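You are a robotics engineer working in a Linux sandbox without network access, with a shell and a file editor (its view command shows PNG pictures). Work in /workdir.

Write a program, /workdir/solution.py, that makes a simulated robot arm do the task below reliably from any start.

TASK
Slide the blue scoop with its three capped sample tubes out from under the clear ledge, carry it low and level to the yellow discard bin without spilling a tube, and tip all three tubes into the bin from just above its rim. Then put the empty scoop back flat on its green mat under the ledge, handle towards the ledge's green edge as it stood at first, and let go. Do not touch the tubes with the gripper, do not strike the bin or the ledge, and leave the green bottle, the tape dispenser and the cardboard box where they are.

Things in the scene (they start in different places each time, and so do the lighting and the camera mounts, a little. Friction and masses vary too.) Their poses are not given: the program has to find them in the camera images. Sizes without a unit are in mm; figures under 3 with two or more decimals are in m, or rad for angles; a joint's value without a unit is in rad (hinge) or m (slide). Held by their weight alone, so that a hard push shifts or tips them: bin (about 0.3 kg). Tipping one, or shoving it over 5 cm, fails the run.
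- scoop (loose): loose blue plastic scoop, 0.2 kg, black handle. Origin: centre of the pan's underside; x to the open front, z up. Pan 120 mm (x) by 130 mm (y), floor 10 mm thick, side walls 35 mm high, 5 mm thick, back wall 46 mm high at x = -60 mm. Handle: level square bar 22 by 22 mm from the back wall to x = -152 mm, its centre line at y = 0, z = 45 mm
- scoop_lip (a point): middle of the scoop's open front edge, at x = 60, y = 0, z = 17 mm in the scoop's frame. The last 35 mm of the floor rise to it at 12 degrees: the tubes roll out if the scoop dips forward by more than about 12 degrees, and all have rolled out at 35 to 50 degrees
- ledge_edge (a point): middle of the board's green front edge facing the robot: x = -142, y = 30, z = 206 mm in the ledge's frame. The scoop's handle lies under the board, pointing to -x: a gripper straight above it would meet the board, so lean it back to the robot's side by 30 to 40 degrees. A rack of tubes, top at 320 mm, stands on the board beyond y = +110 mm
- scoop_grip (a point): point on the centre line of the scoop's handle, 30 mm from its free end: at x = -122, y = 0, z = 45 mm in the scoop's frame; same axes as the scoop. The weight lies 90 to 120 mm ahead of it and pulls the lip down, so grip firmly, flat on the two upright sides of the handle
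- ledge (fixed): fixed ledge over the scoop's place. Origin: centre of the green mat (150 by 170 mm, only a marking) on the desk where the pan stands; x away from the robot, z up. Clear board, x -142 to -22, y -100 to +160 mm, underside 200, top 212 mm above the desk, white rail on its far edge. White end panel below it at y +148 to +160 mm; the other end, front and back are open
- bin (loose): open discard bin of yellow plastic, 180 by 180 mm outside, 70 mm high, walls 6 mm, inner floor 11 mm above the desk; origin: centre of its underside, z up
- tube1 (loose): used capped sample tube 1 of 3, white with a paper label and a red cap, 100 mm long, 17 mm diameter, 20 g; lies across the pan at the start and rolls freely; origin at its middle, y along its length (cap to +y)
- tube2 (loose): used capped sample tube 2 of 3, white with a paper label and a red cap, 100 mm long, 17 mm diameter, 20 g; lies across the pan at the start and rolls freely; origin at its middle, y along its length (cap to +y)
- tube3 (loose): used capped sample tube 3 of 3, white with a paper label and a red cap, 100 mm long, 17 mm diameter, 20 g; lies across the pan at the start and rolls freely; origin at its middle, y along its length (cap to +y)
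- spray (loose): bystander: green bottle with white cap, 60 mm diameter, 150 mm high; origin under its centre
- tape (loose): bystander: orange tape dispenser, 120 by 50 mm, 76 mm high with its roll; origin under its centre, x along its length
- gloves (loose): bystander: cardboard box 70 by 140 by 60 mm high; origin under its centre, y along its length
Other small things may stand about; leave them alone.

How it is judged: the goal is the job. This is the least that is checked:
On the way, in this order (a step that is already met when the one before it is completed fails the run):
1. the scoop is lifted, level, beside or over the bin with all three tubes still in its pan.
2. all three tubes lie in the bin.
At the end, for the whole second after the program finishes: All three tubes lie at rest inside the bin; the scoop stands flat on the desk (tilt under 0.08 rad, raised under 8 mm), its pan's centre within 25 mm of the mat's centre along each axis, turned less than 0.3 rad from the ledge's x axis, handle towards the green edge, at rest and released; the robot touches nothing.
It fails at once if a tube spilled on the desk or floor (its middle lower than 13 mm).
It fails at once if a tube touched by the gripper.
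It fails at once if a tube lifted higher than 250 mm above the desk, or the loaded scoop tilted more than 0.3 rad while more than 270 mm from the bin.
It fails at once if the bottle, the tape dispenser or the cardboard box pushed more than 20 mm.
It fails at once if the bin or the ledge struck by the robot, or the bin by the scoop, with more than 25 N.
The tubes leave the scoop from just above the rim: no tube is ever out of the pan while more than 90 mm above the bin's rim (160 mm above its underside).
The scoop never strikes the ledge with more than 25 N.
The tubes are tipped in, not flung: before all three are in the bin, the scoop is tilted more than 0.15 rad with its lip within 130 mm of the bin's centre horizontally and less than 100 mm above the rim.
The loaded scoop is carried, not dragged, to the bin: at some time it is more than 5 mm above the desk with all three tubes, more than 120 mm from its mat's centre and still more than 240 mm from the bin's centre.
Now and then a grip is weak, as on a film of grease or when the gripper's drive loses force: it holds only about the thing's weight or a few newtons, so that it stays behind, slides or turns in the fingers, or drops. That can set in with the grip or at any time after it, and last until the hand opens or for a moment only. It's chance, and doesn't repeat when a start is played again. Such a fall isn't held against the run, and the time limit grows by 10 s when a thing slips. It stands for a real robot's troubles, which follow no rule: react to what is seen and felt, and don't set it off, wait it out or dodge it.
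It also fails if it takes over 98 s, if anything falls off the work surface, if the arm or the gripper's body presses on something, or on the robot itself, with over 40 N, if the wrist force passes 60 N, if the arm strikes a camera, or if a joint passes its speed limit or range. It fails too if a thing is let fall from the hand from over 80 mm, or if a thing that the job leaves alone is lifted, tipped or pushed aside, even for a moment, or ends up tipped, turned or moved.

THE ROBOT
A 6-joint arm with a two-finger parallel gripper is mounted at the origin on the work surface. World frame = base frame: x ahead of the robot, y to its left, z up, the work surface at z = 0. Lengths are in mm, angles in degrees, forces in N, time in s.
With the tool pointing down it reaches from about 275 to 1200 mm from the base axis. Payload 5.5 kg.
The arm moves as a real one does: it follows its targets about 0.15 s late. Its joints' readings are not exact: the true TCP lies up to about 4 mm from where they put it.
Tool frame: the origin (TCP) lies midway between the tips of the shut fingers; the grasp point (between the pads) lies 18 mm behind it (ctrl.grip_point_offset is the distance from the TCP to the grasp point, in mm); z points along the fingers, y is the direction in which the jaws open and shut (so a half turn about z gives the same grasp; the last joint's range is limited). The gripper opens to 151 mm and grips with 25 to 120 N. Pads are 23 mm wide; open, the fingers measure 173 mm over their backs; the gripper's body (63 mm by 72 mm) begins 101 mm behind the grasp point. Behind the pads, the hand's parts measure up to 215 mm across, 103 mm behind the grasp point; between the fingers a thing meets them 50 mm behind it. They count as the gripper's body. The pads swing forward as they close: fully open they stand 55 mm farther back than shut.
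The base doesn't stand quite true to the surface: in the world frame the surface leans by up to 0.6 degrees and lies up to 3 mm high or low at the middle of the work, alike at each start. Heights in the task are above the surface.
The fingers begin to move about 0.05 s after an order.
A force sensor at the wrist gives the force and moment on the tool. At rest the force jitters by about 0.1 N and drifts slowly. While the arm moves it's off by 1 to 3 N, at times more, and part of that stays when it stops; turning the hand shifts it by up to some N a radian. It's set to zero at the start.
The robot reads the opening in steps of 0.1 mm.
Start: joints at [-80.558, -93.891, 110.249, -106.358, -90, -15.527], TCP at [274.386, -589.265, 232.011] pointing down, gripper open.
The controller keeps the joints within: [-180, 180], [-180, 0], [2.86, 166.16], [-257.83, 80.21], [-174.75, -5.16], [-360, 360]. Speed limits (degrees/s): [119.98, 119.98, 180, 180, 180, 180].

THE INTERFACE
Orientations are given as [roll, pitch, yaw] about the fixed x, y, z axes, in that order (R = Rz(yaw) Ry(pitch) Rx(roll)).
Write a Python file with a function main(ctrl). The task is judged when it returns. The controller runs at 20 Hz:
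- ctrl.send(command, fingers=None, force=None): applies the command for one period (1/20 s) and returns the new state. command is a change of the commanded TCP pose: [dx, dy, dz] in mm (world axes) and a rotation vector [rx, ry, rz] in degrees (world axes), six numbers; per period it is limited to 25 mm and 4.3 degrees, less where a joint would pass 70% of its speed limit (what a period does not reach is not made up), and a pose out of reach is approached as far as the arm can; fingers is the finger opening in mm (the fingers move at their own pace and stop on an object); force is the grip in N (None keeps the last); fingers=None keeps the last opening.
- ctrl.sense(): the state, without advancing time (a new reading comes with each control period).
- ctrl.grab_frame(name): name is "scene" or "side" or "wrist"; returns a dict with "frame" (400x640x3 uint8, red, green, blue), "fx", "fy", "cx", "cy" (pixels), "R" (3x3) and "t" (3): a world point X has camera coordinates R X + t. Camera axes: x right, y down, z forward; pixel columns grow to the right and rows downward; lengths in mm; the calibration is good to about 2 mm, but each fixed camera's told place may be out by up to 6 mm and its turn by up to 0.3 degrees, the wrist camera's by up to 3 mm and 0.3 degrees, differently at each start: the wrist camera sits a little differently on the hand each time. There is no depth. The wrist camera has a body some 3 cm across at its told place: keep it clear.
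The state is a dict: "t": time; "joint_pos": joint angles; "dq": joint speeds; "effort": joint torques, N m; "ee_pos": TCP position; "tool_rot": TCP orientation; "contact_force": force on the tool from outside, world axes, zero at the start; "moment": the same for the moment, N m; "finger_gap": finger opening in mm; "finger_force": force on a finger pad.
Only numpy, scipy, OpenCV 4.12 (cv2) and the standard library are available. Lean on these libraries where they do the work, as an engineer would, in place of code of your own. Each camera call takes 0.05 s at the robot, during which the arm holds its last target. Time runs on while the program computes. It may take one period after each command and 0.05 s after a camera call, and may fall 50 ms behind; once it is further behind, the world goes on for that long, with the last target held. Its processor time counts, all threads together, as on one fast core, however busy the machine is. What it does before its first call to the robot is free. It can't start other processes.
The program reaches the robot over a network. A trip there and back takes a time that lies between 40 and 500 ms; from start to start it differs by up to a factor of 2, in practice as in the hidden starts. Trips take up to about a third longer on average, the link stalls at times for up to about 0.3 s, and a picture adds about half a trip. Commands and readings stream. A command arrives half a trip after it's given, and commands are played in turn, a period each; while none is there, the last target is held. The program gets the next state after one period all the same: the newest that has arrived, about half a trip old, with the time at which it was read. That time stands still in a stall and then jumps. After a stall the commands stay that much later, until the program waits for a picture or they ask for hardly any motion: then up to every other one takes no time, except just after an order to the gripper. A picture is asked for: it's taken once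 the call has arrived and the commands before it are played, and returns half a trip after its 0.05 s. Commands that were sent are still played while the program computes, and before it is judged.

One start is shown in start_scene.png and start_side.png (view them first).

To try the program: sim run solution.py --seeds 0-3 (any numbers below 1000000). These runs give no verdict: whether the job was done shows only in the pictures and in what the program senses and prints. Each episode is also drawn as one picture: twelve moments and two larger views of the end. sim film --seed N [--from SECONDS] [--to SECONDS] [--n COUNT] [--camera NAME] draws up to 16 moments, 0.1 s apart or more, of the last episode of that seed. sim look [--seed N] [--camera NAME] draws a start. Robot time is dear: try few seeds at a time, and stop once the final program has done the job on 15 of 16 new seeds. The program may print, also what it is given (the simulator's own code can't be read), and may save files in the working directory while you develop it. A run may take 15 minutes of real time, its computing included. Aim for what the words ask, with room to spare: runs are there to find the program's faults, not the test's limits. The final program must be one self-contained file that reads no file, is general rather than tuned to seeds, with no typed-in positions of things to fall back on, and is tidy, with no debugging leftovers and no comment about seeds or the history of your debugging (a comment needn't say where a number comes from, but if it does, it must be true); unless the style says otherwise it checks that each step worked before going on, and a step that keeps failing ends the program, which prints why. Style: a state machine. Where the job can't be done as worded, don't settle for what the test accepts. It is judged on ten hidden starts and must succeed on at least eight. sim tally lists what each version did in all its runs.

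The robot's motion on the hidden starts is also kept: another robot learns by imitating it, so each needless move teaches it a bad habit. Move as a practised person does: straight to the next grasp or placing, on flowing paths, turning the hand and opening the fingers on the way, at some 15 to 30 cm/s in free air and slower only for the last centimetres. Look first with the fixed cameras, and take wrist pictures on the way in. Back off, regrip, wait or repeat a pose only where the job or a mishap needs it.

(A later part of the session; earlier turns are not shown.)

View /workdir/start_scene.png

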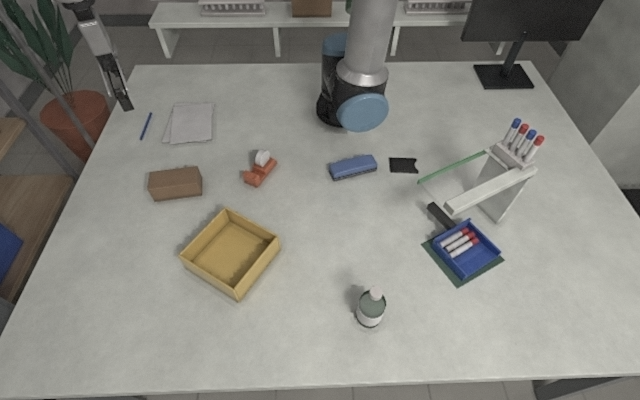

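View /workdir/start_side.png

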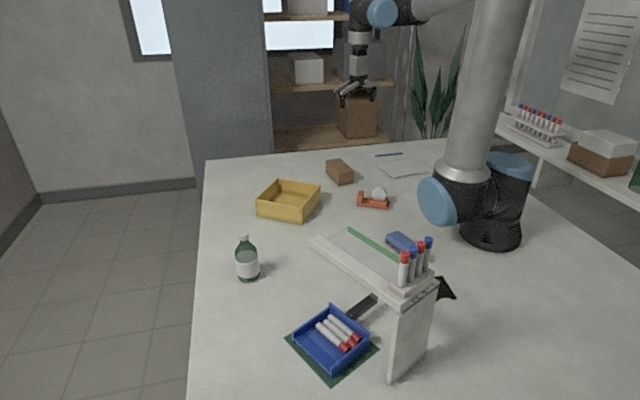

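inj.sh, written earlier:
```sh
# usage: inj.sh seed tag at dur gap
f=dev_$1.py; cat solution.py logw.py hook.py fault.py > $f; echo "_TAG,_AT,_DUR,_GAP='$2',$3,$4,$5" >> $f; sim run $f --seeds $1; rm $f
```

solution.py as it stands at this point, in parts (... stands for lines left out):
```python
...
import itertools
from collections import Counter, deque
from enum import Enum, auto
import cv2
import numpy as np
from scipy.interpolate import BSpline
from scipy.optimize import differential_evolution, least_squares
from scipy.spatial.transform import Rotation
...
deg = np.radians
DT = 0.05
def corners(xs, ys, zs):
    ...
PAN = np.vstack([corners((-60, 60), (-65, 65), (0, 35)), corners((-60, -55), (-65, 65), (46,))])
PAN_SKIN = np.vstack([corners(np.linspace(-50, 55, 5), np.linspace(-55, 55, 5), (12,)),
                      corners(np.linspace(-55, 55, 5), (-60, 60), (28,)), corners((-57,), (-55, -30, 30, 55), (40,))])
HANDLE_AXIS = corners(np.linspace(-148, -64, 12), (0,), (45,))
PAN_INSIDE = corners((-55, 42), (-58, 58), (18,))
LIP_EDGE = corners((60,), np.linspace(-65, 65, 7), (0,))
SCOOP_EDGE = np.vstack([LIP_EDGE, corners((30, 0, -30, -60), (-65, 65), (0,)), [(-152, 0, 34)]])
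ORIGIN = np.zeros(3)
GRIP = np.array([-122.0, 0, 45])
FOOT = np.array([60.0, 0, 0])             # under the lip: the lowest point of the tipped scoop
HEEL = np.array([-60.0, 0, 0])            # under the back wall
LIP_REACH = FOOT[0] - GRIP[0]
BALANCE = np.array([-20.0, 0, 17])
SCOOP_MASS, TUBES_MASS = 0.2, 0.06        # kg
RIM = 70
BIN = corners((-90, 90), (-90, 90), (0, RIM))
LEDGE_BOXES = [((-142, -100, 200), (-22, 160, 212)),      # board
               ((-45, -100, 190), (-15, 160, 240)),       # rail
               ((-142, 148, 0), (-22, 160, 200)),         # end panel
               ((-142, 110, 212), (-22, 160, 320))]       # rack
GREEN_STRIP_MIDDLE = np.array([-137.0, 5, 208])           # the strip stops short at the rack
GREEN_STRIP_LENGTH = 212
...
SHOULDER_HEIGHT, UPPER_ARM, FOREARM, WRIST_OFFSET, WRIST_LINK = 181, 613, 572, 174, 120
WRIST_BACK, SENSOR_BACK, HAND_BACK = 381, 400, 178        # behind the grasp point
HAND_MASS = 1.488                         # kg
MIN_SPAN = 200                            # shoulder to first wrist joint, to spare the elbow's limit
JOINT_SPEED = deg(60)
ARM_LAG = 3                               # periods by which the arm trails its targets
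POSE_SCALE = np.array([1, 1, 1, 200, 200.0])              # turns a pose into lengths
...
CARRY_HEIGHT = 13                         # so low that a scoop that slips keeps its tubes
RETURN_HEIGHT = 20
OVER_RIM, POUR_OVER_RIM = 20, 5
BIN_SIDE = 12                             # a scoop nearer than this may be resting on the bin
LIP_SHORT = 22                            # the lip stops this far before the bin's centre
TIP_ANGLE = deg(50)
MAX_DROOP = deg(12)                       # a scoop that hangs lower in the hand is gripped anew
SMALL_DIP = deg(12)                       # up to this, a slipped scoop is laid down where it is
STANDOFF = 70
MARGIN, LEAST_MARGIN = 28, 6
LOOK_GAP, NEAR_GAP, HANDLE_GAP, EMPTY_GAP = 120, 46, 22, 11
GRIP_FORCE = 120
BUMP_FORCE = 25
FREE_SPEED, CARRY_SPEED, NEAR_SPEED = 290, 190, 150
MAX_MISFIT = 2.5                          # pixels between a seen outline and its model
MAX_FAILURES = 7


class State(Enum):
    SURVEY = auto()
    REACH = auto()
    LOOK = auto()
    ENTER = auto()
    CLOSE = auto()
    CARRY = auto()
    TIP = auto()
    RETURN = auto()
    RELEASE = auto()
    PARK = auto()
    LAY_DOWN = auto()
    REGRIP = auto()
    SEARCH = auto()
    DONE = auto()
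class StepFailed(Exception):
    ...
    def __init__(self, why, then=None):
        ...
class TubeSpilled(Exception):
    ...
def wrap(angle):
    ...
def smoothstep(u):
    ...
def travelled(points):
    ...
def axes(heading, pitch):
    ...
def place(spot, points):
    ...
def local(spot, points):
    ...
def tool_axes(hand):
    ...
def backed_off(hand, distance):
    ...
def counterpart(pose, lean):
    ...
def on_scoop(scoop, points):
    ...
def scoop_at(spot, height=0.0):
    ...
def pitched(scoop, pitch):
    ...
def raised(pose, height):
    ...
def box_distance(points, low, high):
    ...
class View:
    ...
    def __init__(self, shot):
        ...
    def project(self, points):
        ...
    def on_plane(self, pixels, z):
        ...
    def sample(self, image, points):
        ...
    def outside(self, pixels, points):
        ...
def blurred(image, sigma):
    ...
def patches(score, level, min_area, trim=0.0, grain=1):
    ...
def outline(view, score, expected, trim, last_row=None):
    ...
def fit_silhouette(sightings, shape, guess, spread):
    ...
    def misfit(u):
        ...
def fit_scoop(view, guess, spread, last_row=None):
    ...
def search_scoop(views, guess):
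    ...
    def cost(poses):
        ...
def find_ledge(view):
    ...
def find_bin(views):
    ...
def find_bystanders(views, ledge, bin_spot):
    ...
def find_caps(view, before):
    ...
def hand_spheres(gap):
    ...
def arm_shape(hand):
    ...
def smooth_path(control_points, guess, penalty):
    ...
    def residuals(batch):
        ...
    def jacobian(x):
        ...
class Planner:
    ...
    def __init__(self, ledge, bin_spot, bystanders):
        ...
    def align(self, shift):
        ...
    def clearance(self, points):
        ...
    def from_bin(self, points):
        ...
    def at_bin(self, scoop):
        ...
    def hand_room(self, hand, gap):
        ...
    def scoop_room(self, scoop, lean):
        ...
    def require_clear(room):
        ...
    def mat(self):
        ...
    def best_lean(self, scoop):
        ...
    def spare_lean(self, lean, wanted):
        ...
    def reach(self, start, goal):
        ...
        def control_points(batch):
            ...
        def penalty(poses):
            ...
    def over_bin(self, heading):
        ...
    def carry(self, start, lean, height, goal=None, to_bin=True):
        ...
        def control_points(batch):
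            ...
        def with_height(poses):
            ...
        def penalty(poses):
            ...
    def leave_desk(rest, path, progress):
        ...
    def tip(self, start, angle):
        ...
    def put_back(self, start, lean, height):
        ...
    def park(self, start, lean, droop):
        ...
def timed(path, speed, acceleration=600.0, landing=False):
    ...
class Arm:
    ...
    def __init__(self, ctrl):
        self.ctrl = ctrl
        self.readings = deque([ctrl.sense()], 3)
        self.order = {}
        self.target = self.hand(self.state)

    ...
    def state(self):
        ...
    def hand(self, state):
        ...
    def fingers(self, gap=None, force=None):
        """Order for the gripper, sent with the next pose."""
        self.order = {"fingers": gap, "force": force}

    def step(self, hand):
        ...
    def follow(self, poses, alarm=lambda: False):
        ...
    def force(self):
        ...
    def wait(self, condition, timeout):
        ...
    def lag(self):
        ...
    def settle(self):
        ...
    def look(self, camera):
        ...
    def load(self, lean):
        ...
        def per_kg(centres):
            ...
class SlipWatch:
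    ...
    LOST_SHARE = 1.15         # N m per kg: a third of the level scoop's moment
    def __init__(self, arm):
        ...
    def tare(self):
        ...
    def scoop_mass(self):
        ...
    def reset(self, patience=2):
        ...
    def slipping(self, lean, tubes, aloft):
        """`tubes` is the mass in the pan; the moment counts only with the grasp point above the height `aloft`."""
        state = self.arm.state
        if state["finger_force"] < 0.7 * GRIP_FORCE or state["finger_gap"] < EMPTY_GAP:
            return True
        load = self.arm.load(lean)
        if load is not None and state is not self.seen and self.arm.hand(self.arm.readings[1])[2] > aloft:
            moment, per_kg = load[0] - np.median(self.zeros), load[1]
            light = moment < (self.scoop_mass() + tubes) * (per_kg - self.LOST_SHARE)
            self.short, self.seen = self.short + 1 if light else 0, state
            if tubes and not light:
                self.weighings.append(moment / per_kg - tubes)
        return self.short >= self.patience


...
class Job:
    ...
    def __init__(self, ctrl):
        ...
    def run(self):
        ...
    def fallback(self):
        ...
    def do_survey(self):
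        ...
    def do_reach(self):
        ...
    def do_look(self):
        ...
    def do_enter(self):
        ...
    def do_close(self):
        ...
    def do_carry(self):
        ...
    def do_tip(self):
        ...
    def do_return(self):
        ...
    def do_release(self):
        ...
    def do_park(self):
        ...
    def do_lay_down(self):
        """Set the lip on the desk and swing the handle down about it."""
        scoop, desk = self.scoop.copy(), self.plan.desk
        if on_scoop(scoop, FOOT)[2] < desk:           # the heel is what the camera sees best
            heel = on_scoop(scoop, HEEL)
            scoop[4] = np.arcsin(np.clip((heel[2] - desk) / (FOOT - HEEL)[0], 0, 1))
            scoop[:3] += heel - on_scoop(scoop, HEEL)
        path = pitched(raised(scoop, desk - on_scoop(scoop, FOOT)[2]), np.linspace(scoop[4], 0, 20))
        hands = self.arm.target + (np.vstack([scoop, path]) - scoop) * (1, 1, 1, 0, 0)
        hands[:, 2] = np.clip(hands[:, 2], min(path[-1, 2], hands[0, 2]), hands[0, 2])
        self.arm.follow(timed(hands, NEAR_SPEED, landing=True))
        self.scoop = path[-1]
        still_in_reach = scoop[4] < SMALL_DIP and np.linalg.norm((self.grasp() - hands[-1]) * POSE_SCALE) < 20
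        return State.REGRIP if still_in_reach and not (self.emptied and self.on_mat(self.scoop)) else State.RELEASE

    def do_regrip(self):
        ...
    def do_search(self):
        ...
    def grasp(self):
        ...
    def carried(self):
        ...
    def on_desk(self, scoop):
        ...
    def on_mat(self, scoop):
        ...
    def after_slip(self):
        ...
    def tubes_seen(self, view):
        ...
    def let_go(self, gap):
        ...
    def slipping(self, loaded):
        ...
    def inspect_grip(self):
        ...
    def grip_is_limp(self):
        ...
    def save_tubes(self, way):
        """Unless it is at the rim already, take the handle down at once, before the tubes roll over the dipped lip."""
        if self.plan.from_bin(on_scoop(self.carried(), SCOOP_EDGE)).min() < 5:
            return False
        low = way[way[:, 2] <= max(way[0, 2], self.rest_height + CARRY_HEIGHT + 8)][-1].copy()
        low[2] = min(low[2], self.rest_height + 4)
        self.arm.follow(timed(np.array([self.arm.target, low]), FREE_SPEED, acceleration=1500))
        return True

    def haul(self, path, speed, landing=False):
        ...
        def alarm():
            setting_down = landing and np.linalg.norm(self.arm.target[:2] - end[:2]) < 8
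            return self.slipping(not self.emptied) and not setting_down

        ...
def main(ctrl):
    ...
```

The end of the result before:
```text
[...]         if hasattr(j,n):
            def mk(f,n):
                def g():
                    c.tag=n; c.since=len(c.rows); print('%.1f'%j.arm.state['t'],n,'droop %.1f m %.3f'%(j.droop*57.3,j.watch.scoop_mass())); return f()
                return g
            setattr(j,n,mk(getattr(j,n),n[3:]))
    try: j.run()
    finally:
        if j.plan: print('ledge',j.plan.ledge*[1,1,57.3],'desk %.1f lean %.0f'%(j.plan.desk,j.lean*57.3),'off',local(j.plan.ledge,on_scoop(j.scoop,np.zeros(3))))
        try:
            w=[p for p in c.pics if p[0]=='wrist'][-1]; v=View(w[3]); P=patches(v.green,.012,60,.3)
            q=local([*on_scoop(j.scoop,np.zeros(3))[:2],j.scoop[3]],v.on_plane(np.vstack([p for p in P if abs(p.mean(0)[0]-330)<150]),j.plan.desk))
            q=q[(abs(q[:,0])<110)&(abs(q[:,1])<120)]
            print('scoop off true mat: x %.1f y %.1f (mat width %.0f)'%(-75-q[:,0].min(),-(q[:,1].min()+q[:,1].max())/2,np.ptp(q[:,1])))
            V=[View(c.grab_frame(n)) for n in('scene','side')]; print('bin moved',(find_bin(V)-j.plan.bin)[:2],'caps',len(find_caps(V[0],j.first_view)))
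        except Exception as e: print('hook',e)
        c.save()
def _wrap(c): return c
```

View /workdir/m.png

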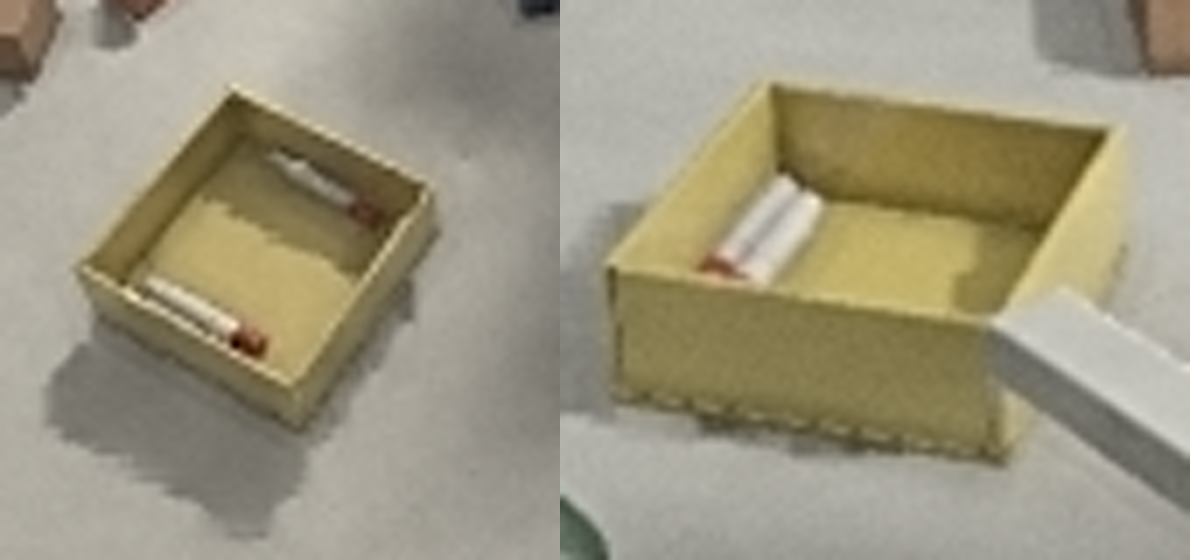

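```bash
cd /workdir && cat > probe.py <<'E'

def main(ctrl):
    j=Job(ctrl); s=State.SURVEY
    while s is not State.CARRY:
        try: s=getattr(j,'do_'+s.name.lower())()
        except StepFailed as f: print(f); s=f.then
    arm=j.arm
    path=j.plan.carry(j.carried(),j.lean,CARRY_HEIGHT)
    o=on_scoop(path,ORIGIN)[:,:2]
    dm=np.linalg.norm(o-j.plan.ledge[:2],axis=1); db=np.linalg.norm(o-j.plan.bin[:2],axis=1)
    ok=np.flatnonzero((dm>125)&(db>245)); print('window',ok[0],ok[-1],'of',len(path))
    k0=0
    for k in (ok[0],ok[-1]):
        arm.follow(timed(counterpart(path[k0:k+1],j.lean),CARRY_SPEED)); k0=k
        arm.wait(lambda:False,.5)
        top=arm.target.copy(); z0=arm.hand(arm.state)[2]; f0=arm.state['contact_force'][2]
        print('at',dm[k].round(),db[k].round(),'planned lift',(path[k,2]-path[0,2]).round(1),'finger',arm.state['finger_force'])
        log=[]
        for i in range(60):
            arm.step(raised(top,-.35*(i+1)))
            df=arm.state['contact_force'][2]-f0
            log.append((round(z0-arm.hand(arm.state)[2],1),round(df,1)))
            if df>1.5: break
        print(' '.join('%.1f:%.1f'%l for l in log[::2]+log[-1:]))
        arm.follow(timed(np.array([arm.target,top]),100))
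    arm.follow(timed(np.array([top,raised(top,-10)]),50))
E
cat solution.py probe.py > dev.py; sim run dev.py --seeds 3
```

```text
seed 3: ran (17.34 s, 0.17 s of it while the program computed)
  peaks (forces smoothed over 0.04 s; joint_speed as a share of its limit): {'wrist_N': 6.78, 'joint_speed': 0.36}
  printed:
    window 45 94 of 161
    at 126.0 374.0 planned lift 13.0 finger 121.54965134392114
    -0.0:-0.1 -0.0:-0.2 0.0:0.0 0.4:0.1 0.9:0.0 1.4:0.0 2.3:-0.0 2.8:-0.2 3.5:-0.1 4.0:-0.2 4.6:0.2 5.7:-0.0 6.3:-0.0 7.1:0.1 7.7:0.1 8.4:-0.2 8.8:0.1 9.6:0.9 10.1:1.5 10.4:1.9
    at 266.0 245.0 planned lift 43.3 finger 121.59381743585982
    -0.1:0.0 -0.2:0.0 -0.1:0.1 0.2:0.1 0.8:0.3 1.4:0.0 2.1:0.1 2.8:0.1 3.5:0.0 4.0:0.1 4.6:0.5 5.4:-0.0 6.1:0.1 6.8:0.3 7.1:0.2 8.2:0.1 8.9:0.1 9.4:0.2 10.3:0.3 11.0:0.3 11.7:0.3 12.3:0.3 13.1:0.5 13.7:0.2 14.5:0.0 15.1:0.5 15.8:0.3 16.5:0.0 17.2:0.1 18.0:0.2 18.3:-0.0
seed 3 drawn, picture: /workdir/pics/film_45_3.png
1 run
```

```bash
cd /workdir && sim run solution.py --seeds 104-109
```

```text
seed 104: ran (18.43 s, 0.23 s of it while the program computed)
  peaks (forces smoothed over 0.04 s; joint_speed as a share of its limit): {'wrist_N': 8.0, 'joint_speed': 0.51}
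  printed:
    The scoop is back on its mat, and the tubes are in the bin.
seed 105: ran (21.98 s, 0.21 s of it while the program computed)
  peaks (forces smoothed over 0.04 s; joint_speed as a share of its limit): {'wrist_N': 31.78, 'joint_speed': 0.5}
  printed:
    CARRY: the scoop slipped in the fingers.
    The scoop is back on its mat, and the tubes are in the bin.
seed 106: ran (18.2 s, 0.34 s of it while the program computed)
  peaks (forces smoothed over 0.04 s; joint_speed as a share of its limit): {'wrist_N': 5.36, 'joint_speed': 0.46}
  printed:
    The scoop is back on its mat, and the tubes are in the bin.
seed 107: ran (19.37 s, 0.22 s of it while the program computed)
  peaks (forces smoothed over 0.04 s; joint_speed as a share of its limit): {'wrist_N': 5.78, 'joint_speed': 0.47}
  printed:
    The scoop is back on its mat, and the tubes are in the bin.
seed 108: ran (18.61 s, 0.17 s of it while the program computed)
  peaks (forces smoothed over 0.04 s; joint_speed as a share of its limit): {'wrist_N': 9.1, 'joint_speed': 0.5}
  printed:
    The scoop is back on its mat, and the tubes are in the bin.
seed 109: ran (19.12 s, 0.19 s of it while the program computed)
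  peaks (forces smoothed over 0.04 s; joint_speed as a share of its limit): {'wrist_N': 8.51, 'joint_speed': 0.5}
  printed:
    The scoop is back on its mat, and the tubes are in the bin.
seed 104 drawn, picture: /workdir/pics/film_51_104.png
seed 105 drawn, picture: /workdir/pics/film_51_105.png
seed 106 drawn, picture: /workdir/pics/film_51_106.png
seed 107 drawn, picture: /workdir/pics/film_51_107.png
seed 108 drawn, picture: /workdir/pics/film_51_108.png
seed 109 drawn, picture: /workdir/pics/film_51_109.png
6 run
```

View /workdir/pics/film_51_105.png

```bash
cd /workdir && sim film --seed 105 --from 6.5 --to 11 --n 16 --camera side; sim film --seed 105 --from 6.5 --to 11 --n 16 --camera wrist; sim tally | tail -4
```

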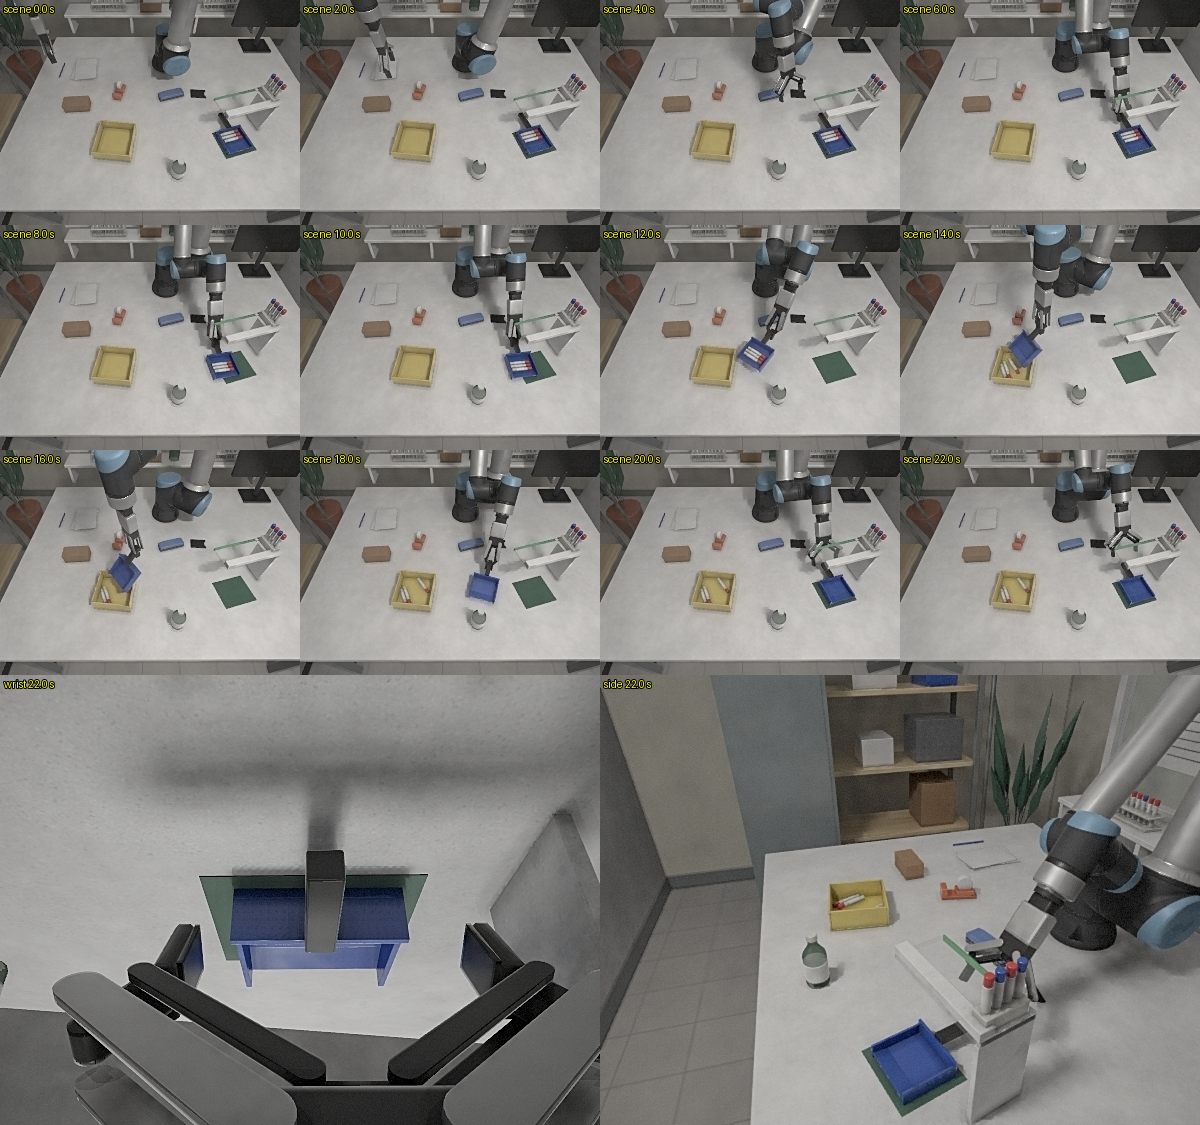

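```text
picture: /workdir/pics/part_5_105.png
picture: /workdir/pics/part_6_105.png
version 16, dev_19.py: 1 runs, on seeds 19; peak wrist force 6 N, highest fall 53 mm, largest shift of a thing to be left alone 0 mm
version 17, dev_20.py: 1 runs, on seeds 20; peak wrist force 6 N, highest fall 53 mm, largest shift of a thing to be left alone 0 mm
version 18, solution.py as it stands: 10 runs, on seeds 100-109; peak wrist force 32 N, highest fall 70 mm, largest shift of a thing to be left alone 0 mm
version 19, dev.py: 1 runs, on seeds 3; peak wrist force 7 N, highest fall 0 mm, largest shift of a thing to be left alone 0 mm
```

View /workdir/pics/part_5_105.png

View /workdir/pics/part_6_105.png

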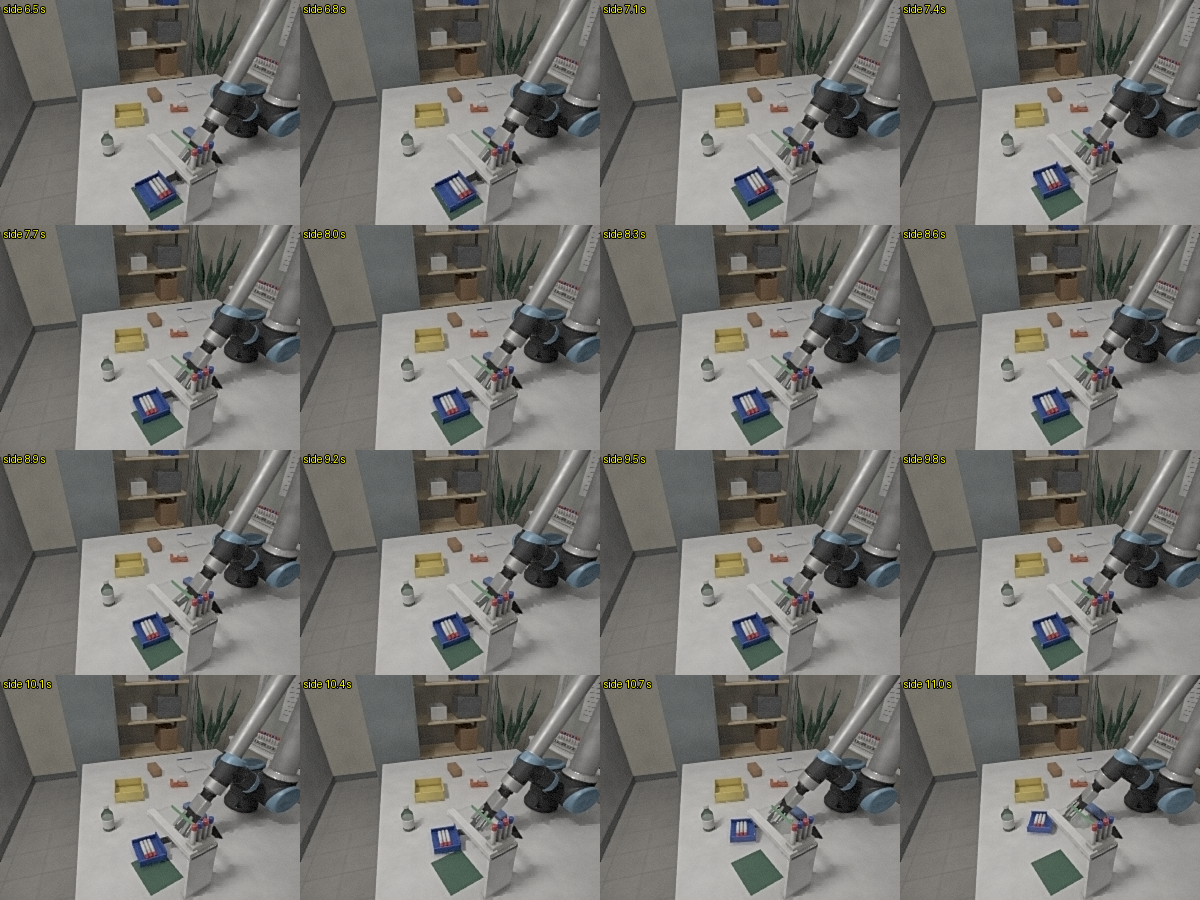

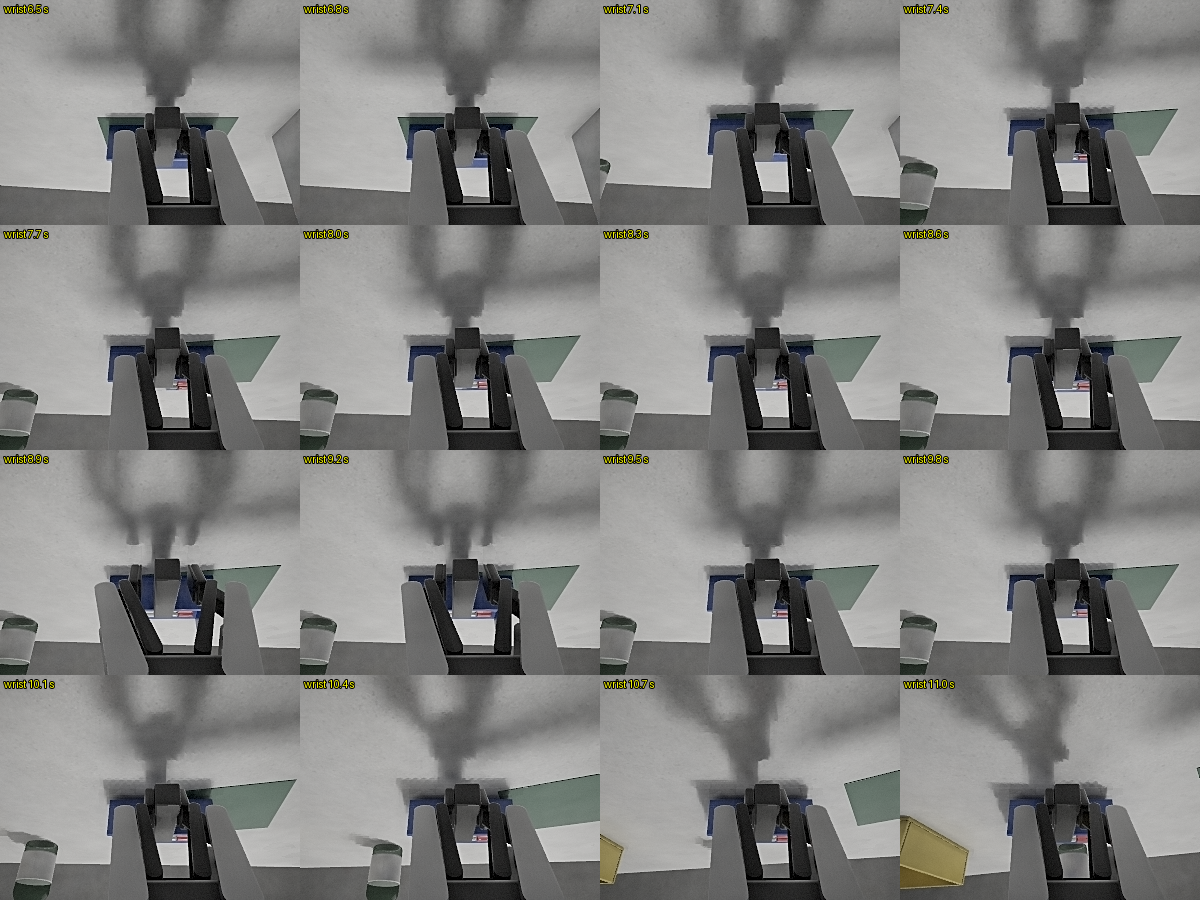

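```bash
cd /workdir && cat > an5.py <<'E'
import pickle,glob,os,numpy as np,itertools
from scipy.spatial.transform import Rotation as Ro
for f in sorted(glob.glob('data/run_*.pkl'),key=os.path.getmtime):
    rows,pics=pickle.load(open(f,'rb'))
    out=[]
    for tag,g in itertools.groupby(rows,key=lambda r:r[0]):
        g=list(g)
        if tag in('close','lay_down','regrip','release'):
            F=np.array([r[4]['contact_force'] for r in g]); i=np.linalg.norm(F,axis=1).argmax(); s=g[-1][4]
            z=Ro.from_euler('xyz',s['tool_rot'],degrees=True).as_matrix()[:,2]; p=np.array(s['ee_pos'])-18*z
            out.append('%s F%.0f(z%.0f)'%(tag,np.linalg.norm(F[i]),F[i,2])+(' @%d,%d,%.1f'%tuple(p) if tag in('close',) else ''))
    print(f[-12:],' | '.join(out))
E
python3 an5.py
```

```text
72_43105.pkl close F7(z1) @491,258,45.4
8_104549.pkl close F5(z5) @467,244,40.8 | release F8(z7)
04_60836.pkl close F6(z6) @510,255,37.0 | release F9(z9)
05_92562.pkl close F6(z5) @449,196,39.4 | release F10(z9)
01_89221.pkl close F6(z6) @488,282,37.1 | lay_down F1(z0) | release F2(z0) | close F7(z6) @496,77,36.9 | release F7(z7)
30_55977.pkl close F7(z6) @491,226,40.6 | lay_down F5(z-2) | release F9(z8) | close F8(z7) @481,185,40.4 | lay_down F4(z1) | release F10(z9) | close F8(z7) @481,185,40.5 | lay_down F5(z1) | release F6(z5) | close F8(z6) @460,69,41.6 | release F8(z7)
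63_80176.pkl close F6(z5) @485,290,39.2 | lay_down F25(z23) | release F25(z24) | close F6(z5) @504,128,39.8 | lay_down F4(z-2) | release F10(z9) | close F6(z5) @503,126,40.3 | release F15(z14)
6_101615.pkl close F6(z4) @484,273,40.1 | lay_down F6(z-3) | release F9(z7) | close F7(z5) @485,270,40.1 | release F7(z0) | close F21(z20) @599,-184,100.3 | release F15(z13) | close F19(z18) @601,-183,98.3 | release F10(z8) | close F15(z14) @607,-190,104.4 | release F16(z14)
86_70520.pkl close F7(z5) @514,192,38.3 | lay_down F20(z17) | release F19(z16)
78_70520.pkl close F7(z5) @514,192,38.3 | lay_down F10(z9) | release F10(z9) | close F7(z5) @468,-20,38.8 | lay_down F5(z-4) | regrip F10(z8) | close F6(z3) @475,21,38.2 | release F5(z-4)
2_101615.pkl close F6(z4) @484,273,40.1 | lay_down F9(z4) | release F11(z8) | close F8(z4) @464,20,41.3 | release F7(z-2) | close F8(z-1) @479,53,41.3 | release F7(z-4)
41_68152.pkl close F6(z6) @513,188,38.8 | lay_down F4(z4) | regrip F4(z4) | close F5(z5) @464,-44,38.6 | release F3(z-0)
14_72773.pkl close F6(z6) @519,194,38.0 | release F9(z9)
0_120694.pkl close F6(z6) @463,298,39.8 | release F7(z7)
25_73131.pkl close F6(z6) @494,309,38.6 | release F4(z-3)
57_98127.pkl close F7(z6) @452,275,40.5 | release F5(z-4)
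07_50114.pkl close F7(z6) @497,280,41.0 | release F9(z8)
41_72258.pkl close F6(z5) @496,204,40.5 | release F9(z9)
44_57130.pkl close F6(z6) @495,184,38.6 | lay_down F2(z-0) | regrip F3(z3) | close F5(z5) @495,183,38.5 | lay_down F3(z2) | regrip F3(z2) | close F6(z6) @496,183,38.4 | lay_down F2(z1) | regrip F4(z4) | close F5(z5) @506,-2,38.5 | lay_down F2(z-0) | regrip F14(z14) | close F6(z5) @505,-3,38.4 | release F8(z8)
14_91939.pkl close F7(z7) @486,276,41.1 | release F4(z0) | close F8(z6) @519,-234,83.7 | lay_down F9(z9) | regrip F26(z26) | close F6(z6) @456,7,41.0 | release F4(z-2)
01_74356.pkl close F7(z6) @474,305,38.4 | lay_down F1(z-0) | regrip F5(z5) | close F5(z5) @446,18,38.2 | release F3(z-3)
22_45573.pkl close F7(z6) @476,196,39.7
```

```bash
cd /workdir && cat > an6.py <<'E'
import pickle,glob,sys,numpy as np
from scipy.spatial.transform import Rotation as Ro
for key in ('63_80176','86_70520','14_91939'):
    f=glob.glob('data/run_*%s.pkl'%key)[0]
    rows,pics=pickle.load(open(f,'rb'))
    F=np.array([r[4]['contact_force'][2] if r[0] in('lay_down','regrip','release') else 0 for r in rows]); i=F.argmax()
    cz=np.cumsum([r[1][2] for r in rows]); print(key)
    for k in range(i-14,i+5):
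        s=rows[k][4]; print('  %-9s t%.2f cmd %.1f z %.1f Fz %.1f ff %.0f gap %.1f'%(rows[k][0],s['t'],cz[k]-cz[i],s['ee_pos'][2],s['contact_force'][2],s['finger_force'],s['finger_gap']))
E
python3 an6.py
```

```text
63_80176
  carry     t9.51 cmd 4.0 z 30.7 Fz 23.3 ff 128 gap 13.9
  carry     t9.57 cmd 4.0 z 30.7 Fz 23.2 ff 128 gap 13.9
  carry     t9.62 cmd 4.0 z 30.7 Fz 23.3 ff 128 gap 13.9
  carry     t9.67 cmd 4.0 z 30.7 Fz 23.5 ff 128 gap 13.9
  carry     t9.72 cmd 4.0 z 30.7 Fz 23.4 ff 128 gap 13.9
  carry     t9.72 cmd 4.0 z 30.7 Fz 23.3 ff 128 gap 13.9
  lay_down  t10.21 cmd 3.8 z 30.7 Fz 23.4 ff 128 gap 13.9
  lay_down  t10.26 cmd 3.1 z 30.7 Fz 23.2 ff 128 gap 13.9
  lay_down  t10.30 cmd 2.0 z 30.7 Fz 23.5 ff 128 gap 13.9
  lay_down  t10.35 cmd 0.9 z 30.7 Fz 23.4 ff 128 gap 13.9
  lay_down  t10.43 cmd 0.2 z 30.7 Fz 23.0 ff 128 gap 13.9
  lay_down  t10.46 cmd 0.0 z 30.7 Fz 23.0 ff 128 gap 13.9
  release   t10.51 cmd 0.0 z 30.6 Fz 23.8 ff 128 gap 13.9
  release   t10.56 cmd 0.0 z 30.3 Fz 23.5 ff 129 gap 13.9
  release   t10.61 cmd 0.0 z 29.7 Fz 24.1 ff 128 gap 13.9
  release   t10.67 cmd 0.0 z 28.8 Fz 23.2 ff 128 gap 13.9
  release   t10.72 cmd 0.0 z 28.1 Fz 23.6 ff 128 gap 13.9
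  release   t10.77 cmd 0.0 z 27.5 Fz 22.3 ff 128 gap 13.9
  release   t10.81 cmd 0.0 z 27.2 Fz 24.0 ff 128 gap 13.9
86_70520
  clear_bin t17.00 cmd 1.2 z 38.9 Fz 16.9 ff 130 gap 18.0
  clear_bin t17.02 cmd 1.2 z 38.9 Fz 16.9 ff 130 gap 18.0
  clear_bin t17.09 cmd 1.2 z 38.9 Fz 17.1 ff 130 gap 18.0
  clear_bin t17.09 cmd 1.2 z 38.9 Fz 17.1 ff 130 gap 18.0
  clear_bin t17.17 cmd 1.2 z 38.9 Fz 16.8 ff 130 gap 18.0
  clear_bin t17.24 cmd 1.2 z 38.9 Fz 16.9 ff 130 gap 18.0
  clear_bin t17.29 cmd 1.2 z 38.9 Fz 16.9 ff 130 gap 18.0
  clear_bin t17.32 cmd 1.2 z 38.9 Fz 16.8 ff 130 gap 18.0
  clear_bin t17.38 cmd 1.2 z 38.9 Fz 16.7 ff 130 gap 18.0
  clear_bin t17.43 cmd 1.2 z 38.9 Fz 16.9 ff 130 gap 18.0
  clear_bin t17.50 cmd 1.2 z 38.9 Fz 17.0 ff 130 gap 18.0
  clear_bin t17.55 cmd 1.2 z 38.9 Fz 17.2 ff 130 gap 18.0
  clear_bin t17.59 cmd 1.2 z 38.9 Fz 16.8 ff 130 gap 18.0
  lay_down  t17.92 cmd 0.9 z 38.9 Fz 17.0 ff 130 gap 18.0
  lay_down  t17.97 cmd 0.0 z 38.9 Fz 17.3 ff 130 gap 18.0
  lay_down  t18.00 cmd -1.8 z 38.9 Fz 17.1 ff 130 gap 18.0
  lay_down  t18.07 cmd -4.4 z 38.9 Fz 16.9 ff 130 gap 18.0
  lay_down  t18.11 cmd -7.3 z 38.8 Fz 13.8 ff 130 gap 18.0
  lay_down  t18.14 cmd -9.5 z 38.6 Fz 14.6 ff 130 gap 18.0
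14_91939
  park      t25.23 cmd 7.9 z 34.2 Fz 1.0 ff 124 gap 16.2
  lay_down  t25.58 cmd 7.6 z 33.5 Fz 3.4 ff 124 gap 16.2
  lay_down  t25.63 cmd 6.7 z 33.5 Fz 3.6 ff 124 gap 16.2
  lay_down  t25.68 cmd 4.9 z 33.5 Fz 3.8 ff 124 gap 16.2
  lay_down  t25.73 cmd 2.8 z 33.5 Fz 3.7 ff 124 gap 16.2
  lay_down  t25.78 cmd 1.1 z 33.4 Fz 4.2 ff 124 gap 16.2
  lay_down  t25.82 cmd 0.3 z 33.2 Fz 5.7 ff 124 gap 16.2
  lay_down  t25.88 cmd 0.0 z 32.5 Fz 9.0 ff 125 gap 16.2
  regrip    t25.93 cmd 0.0 z 31.7 Fz 12.4 ff 126 gap 16.2
  regrip    t25.98 cmd 0.0 z 30.6 Fz 17.3 ff 126 gap 16.2
  regrip    t26.02 cmd 0.0 z 29.7 Fz 15.4 ff 126 gap 16.2
  regrip    t26.07 cmd 0.0 z 28.6 Fz 22.2 ff 128 gap 16.2
  regrip    t26.11 cmd 0.0 z 28.3 Fz 24.4 ff 128 gap 16.2
  regrip    t26.13 cmd 0.0 z 28.1 Fz 25.6 ff 128 gap 16.2
  regrip    t26.23 cmd 0.0 z 27.7 Fz 26.3 ff 128 gap 16.2
  regrip    t26.27 cmd 0.0 z 27.5 Fz 13.4 ff 67 gap 19.1
  regrip    t26.29 cmd 0.0 z 27.1 Fz 2.3 ff 0 gap 22.6
  regrip    t26.34 cmd 0.0 z 25.9 Fz 0.7 ff 0 gap 30.5
  regrip    t26.43 cmd -0.0 z 25.5 Fz 1.0 ff 0 gap 43.8
```

```bash
cd /workdir && cp solution.py v3.py && python3 - <<'E'
s=open('solution.py').read()
def rep(a,b):
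    global s
    assert s.count(a)==1,a
    s=s.replace(a,b)
rep('''GRIP_FORCE = 120
''','''GRIP_FORCE = 120
EASY_GRIP = 50                            # holds the scoop, yet lets the desk turn it flat in the fingers
''')
rep('''        self.order = {}
        self.target''','''        self.order, self.grip = {}, GRIP_FORCE
        self.target''')
rep('''        self.order = {"fingers": gap, "force": force}
''','''        self.order, self.grip = {"fingers": gap, "force": force}, force or self.grip

    def ease_grip(self):
        if self.grip > EASY_GRIP:
            self.fingers(force=EASY_GRIP)
''')
rep('''state["finger_force"] < 0.7 * GRIP_FORCE or''','''state["finger_force"] < 0.7 * self.arm.grip or''')
rep('''"""Set the lip on the desk and swing the handle down about it."""''','''"""Set the lip on the desk and swing the handle down about it, stopping just short of flat."""''')
rep('''min(path[-1, 2], hands[0, 2]), hands[0, 2])
''','''min(path[-1, 2] + 2, hands[0, 2]), hands[0, 2])
        self.arm.ease_grip()
''')
rep('''        low[2] = min(low[2], self.rest_height + 4)
''','''        low[2] = min(low[2], self.rest_height + 4)
        self.arm.ease_grip()
''')
rep('''            setting_down = landing and np.linalg.norm(self.arm.target[:2] - end[:2]) < 8
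            return self.slipping(not self.emptied) and not setting_down
''','''            if landing and np.linalg.norm(self.arm.target[:2] - end[:2]) < 8:
                self.arm.ease_grip()
                return False
            return self.slipping(not self.emptied)
''')
open('solution.py','w').write(s)
E
cat inj.sh; ls *.py; cat inj*.py 2>/dev/null
```

```text
# usage: inj.sh seed tag at dur gap
f=dev_$1.py; cat solution.py logw.py hook.py fault.py > $f; echo "_TAG,_AT,_DUR,_GAP='$2',$3,$4,$5" >> $f; sim run $f --seeds $1; rm $f
an1.py
an2.py
an5.py
an6.py
cap.py
dev.py
ex1.py
fault.py
hook.py
logw.py
per.py
probe.py
show.py
solution.py
t1.py
t10.py
t11.py
t2.py
t3.py
t4.py
t4b.py
t5.py
t6.py
t7.py
t8.py
t9.py
v0.py
v1.py
v2.py
v3.py
```

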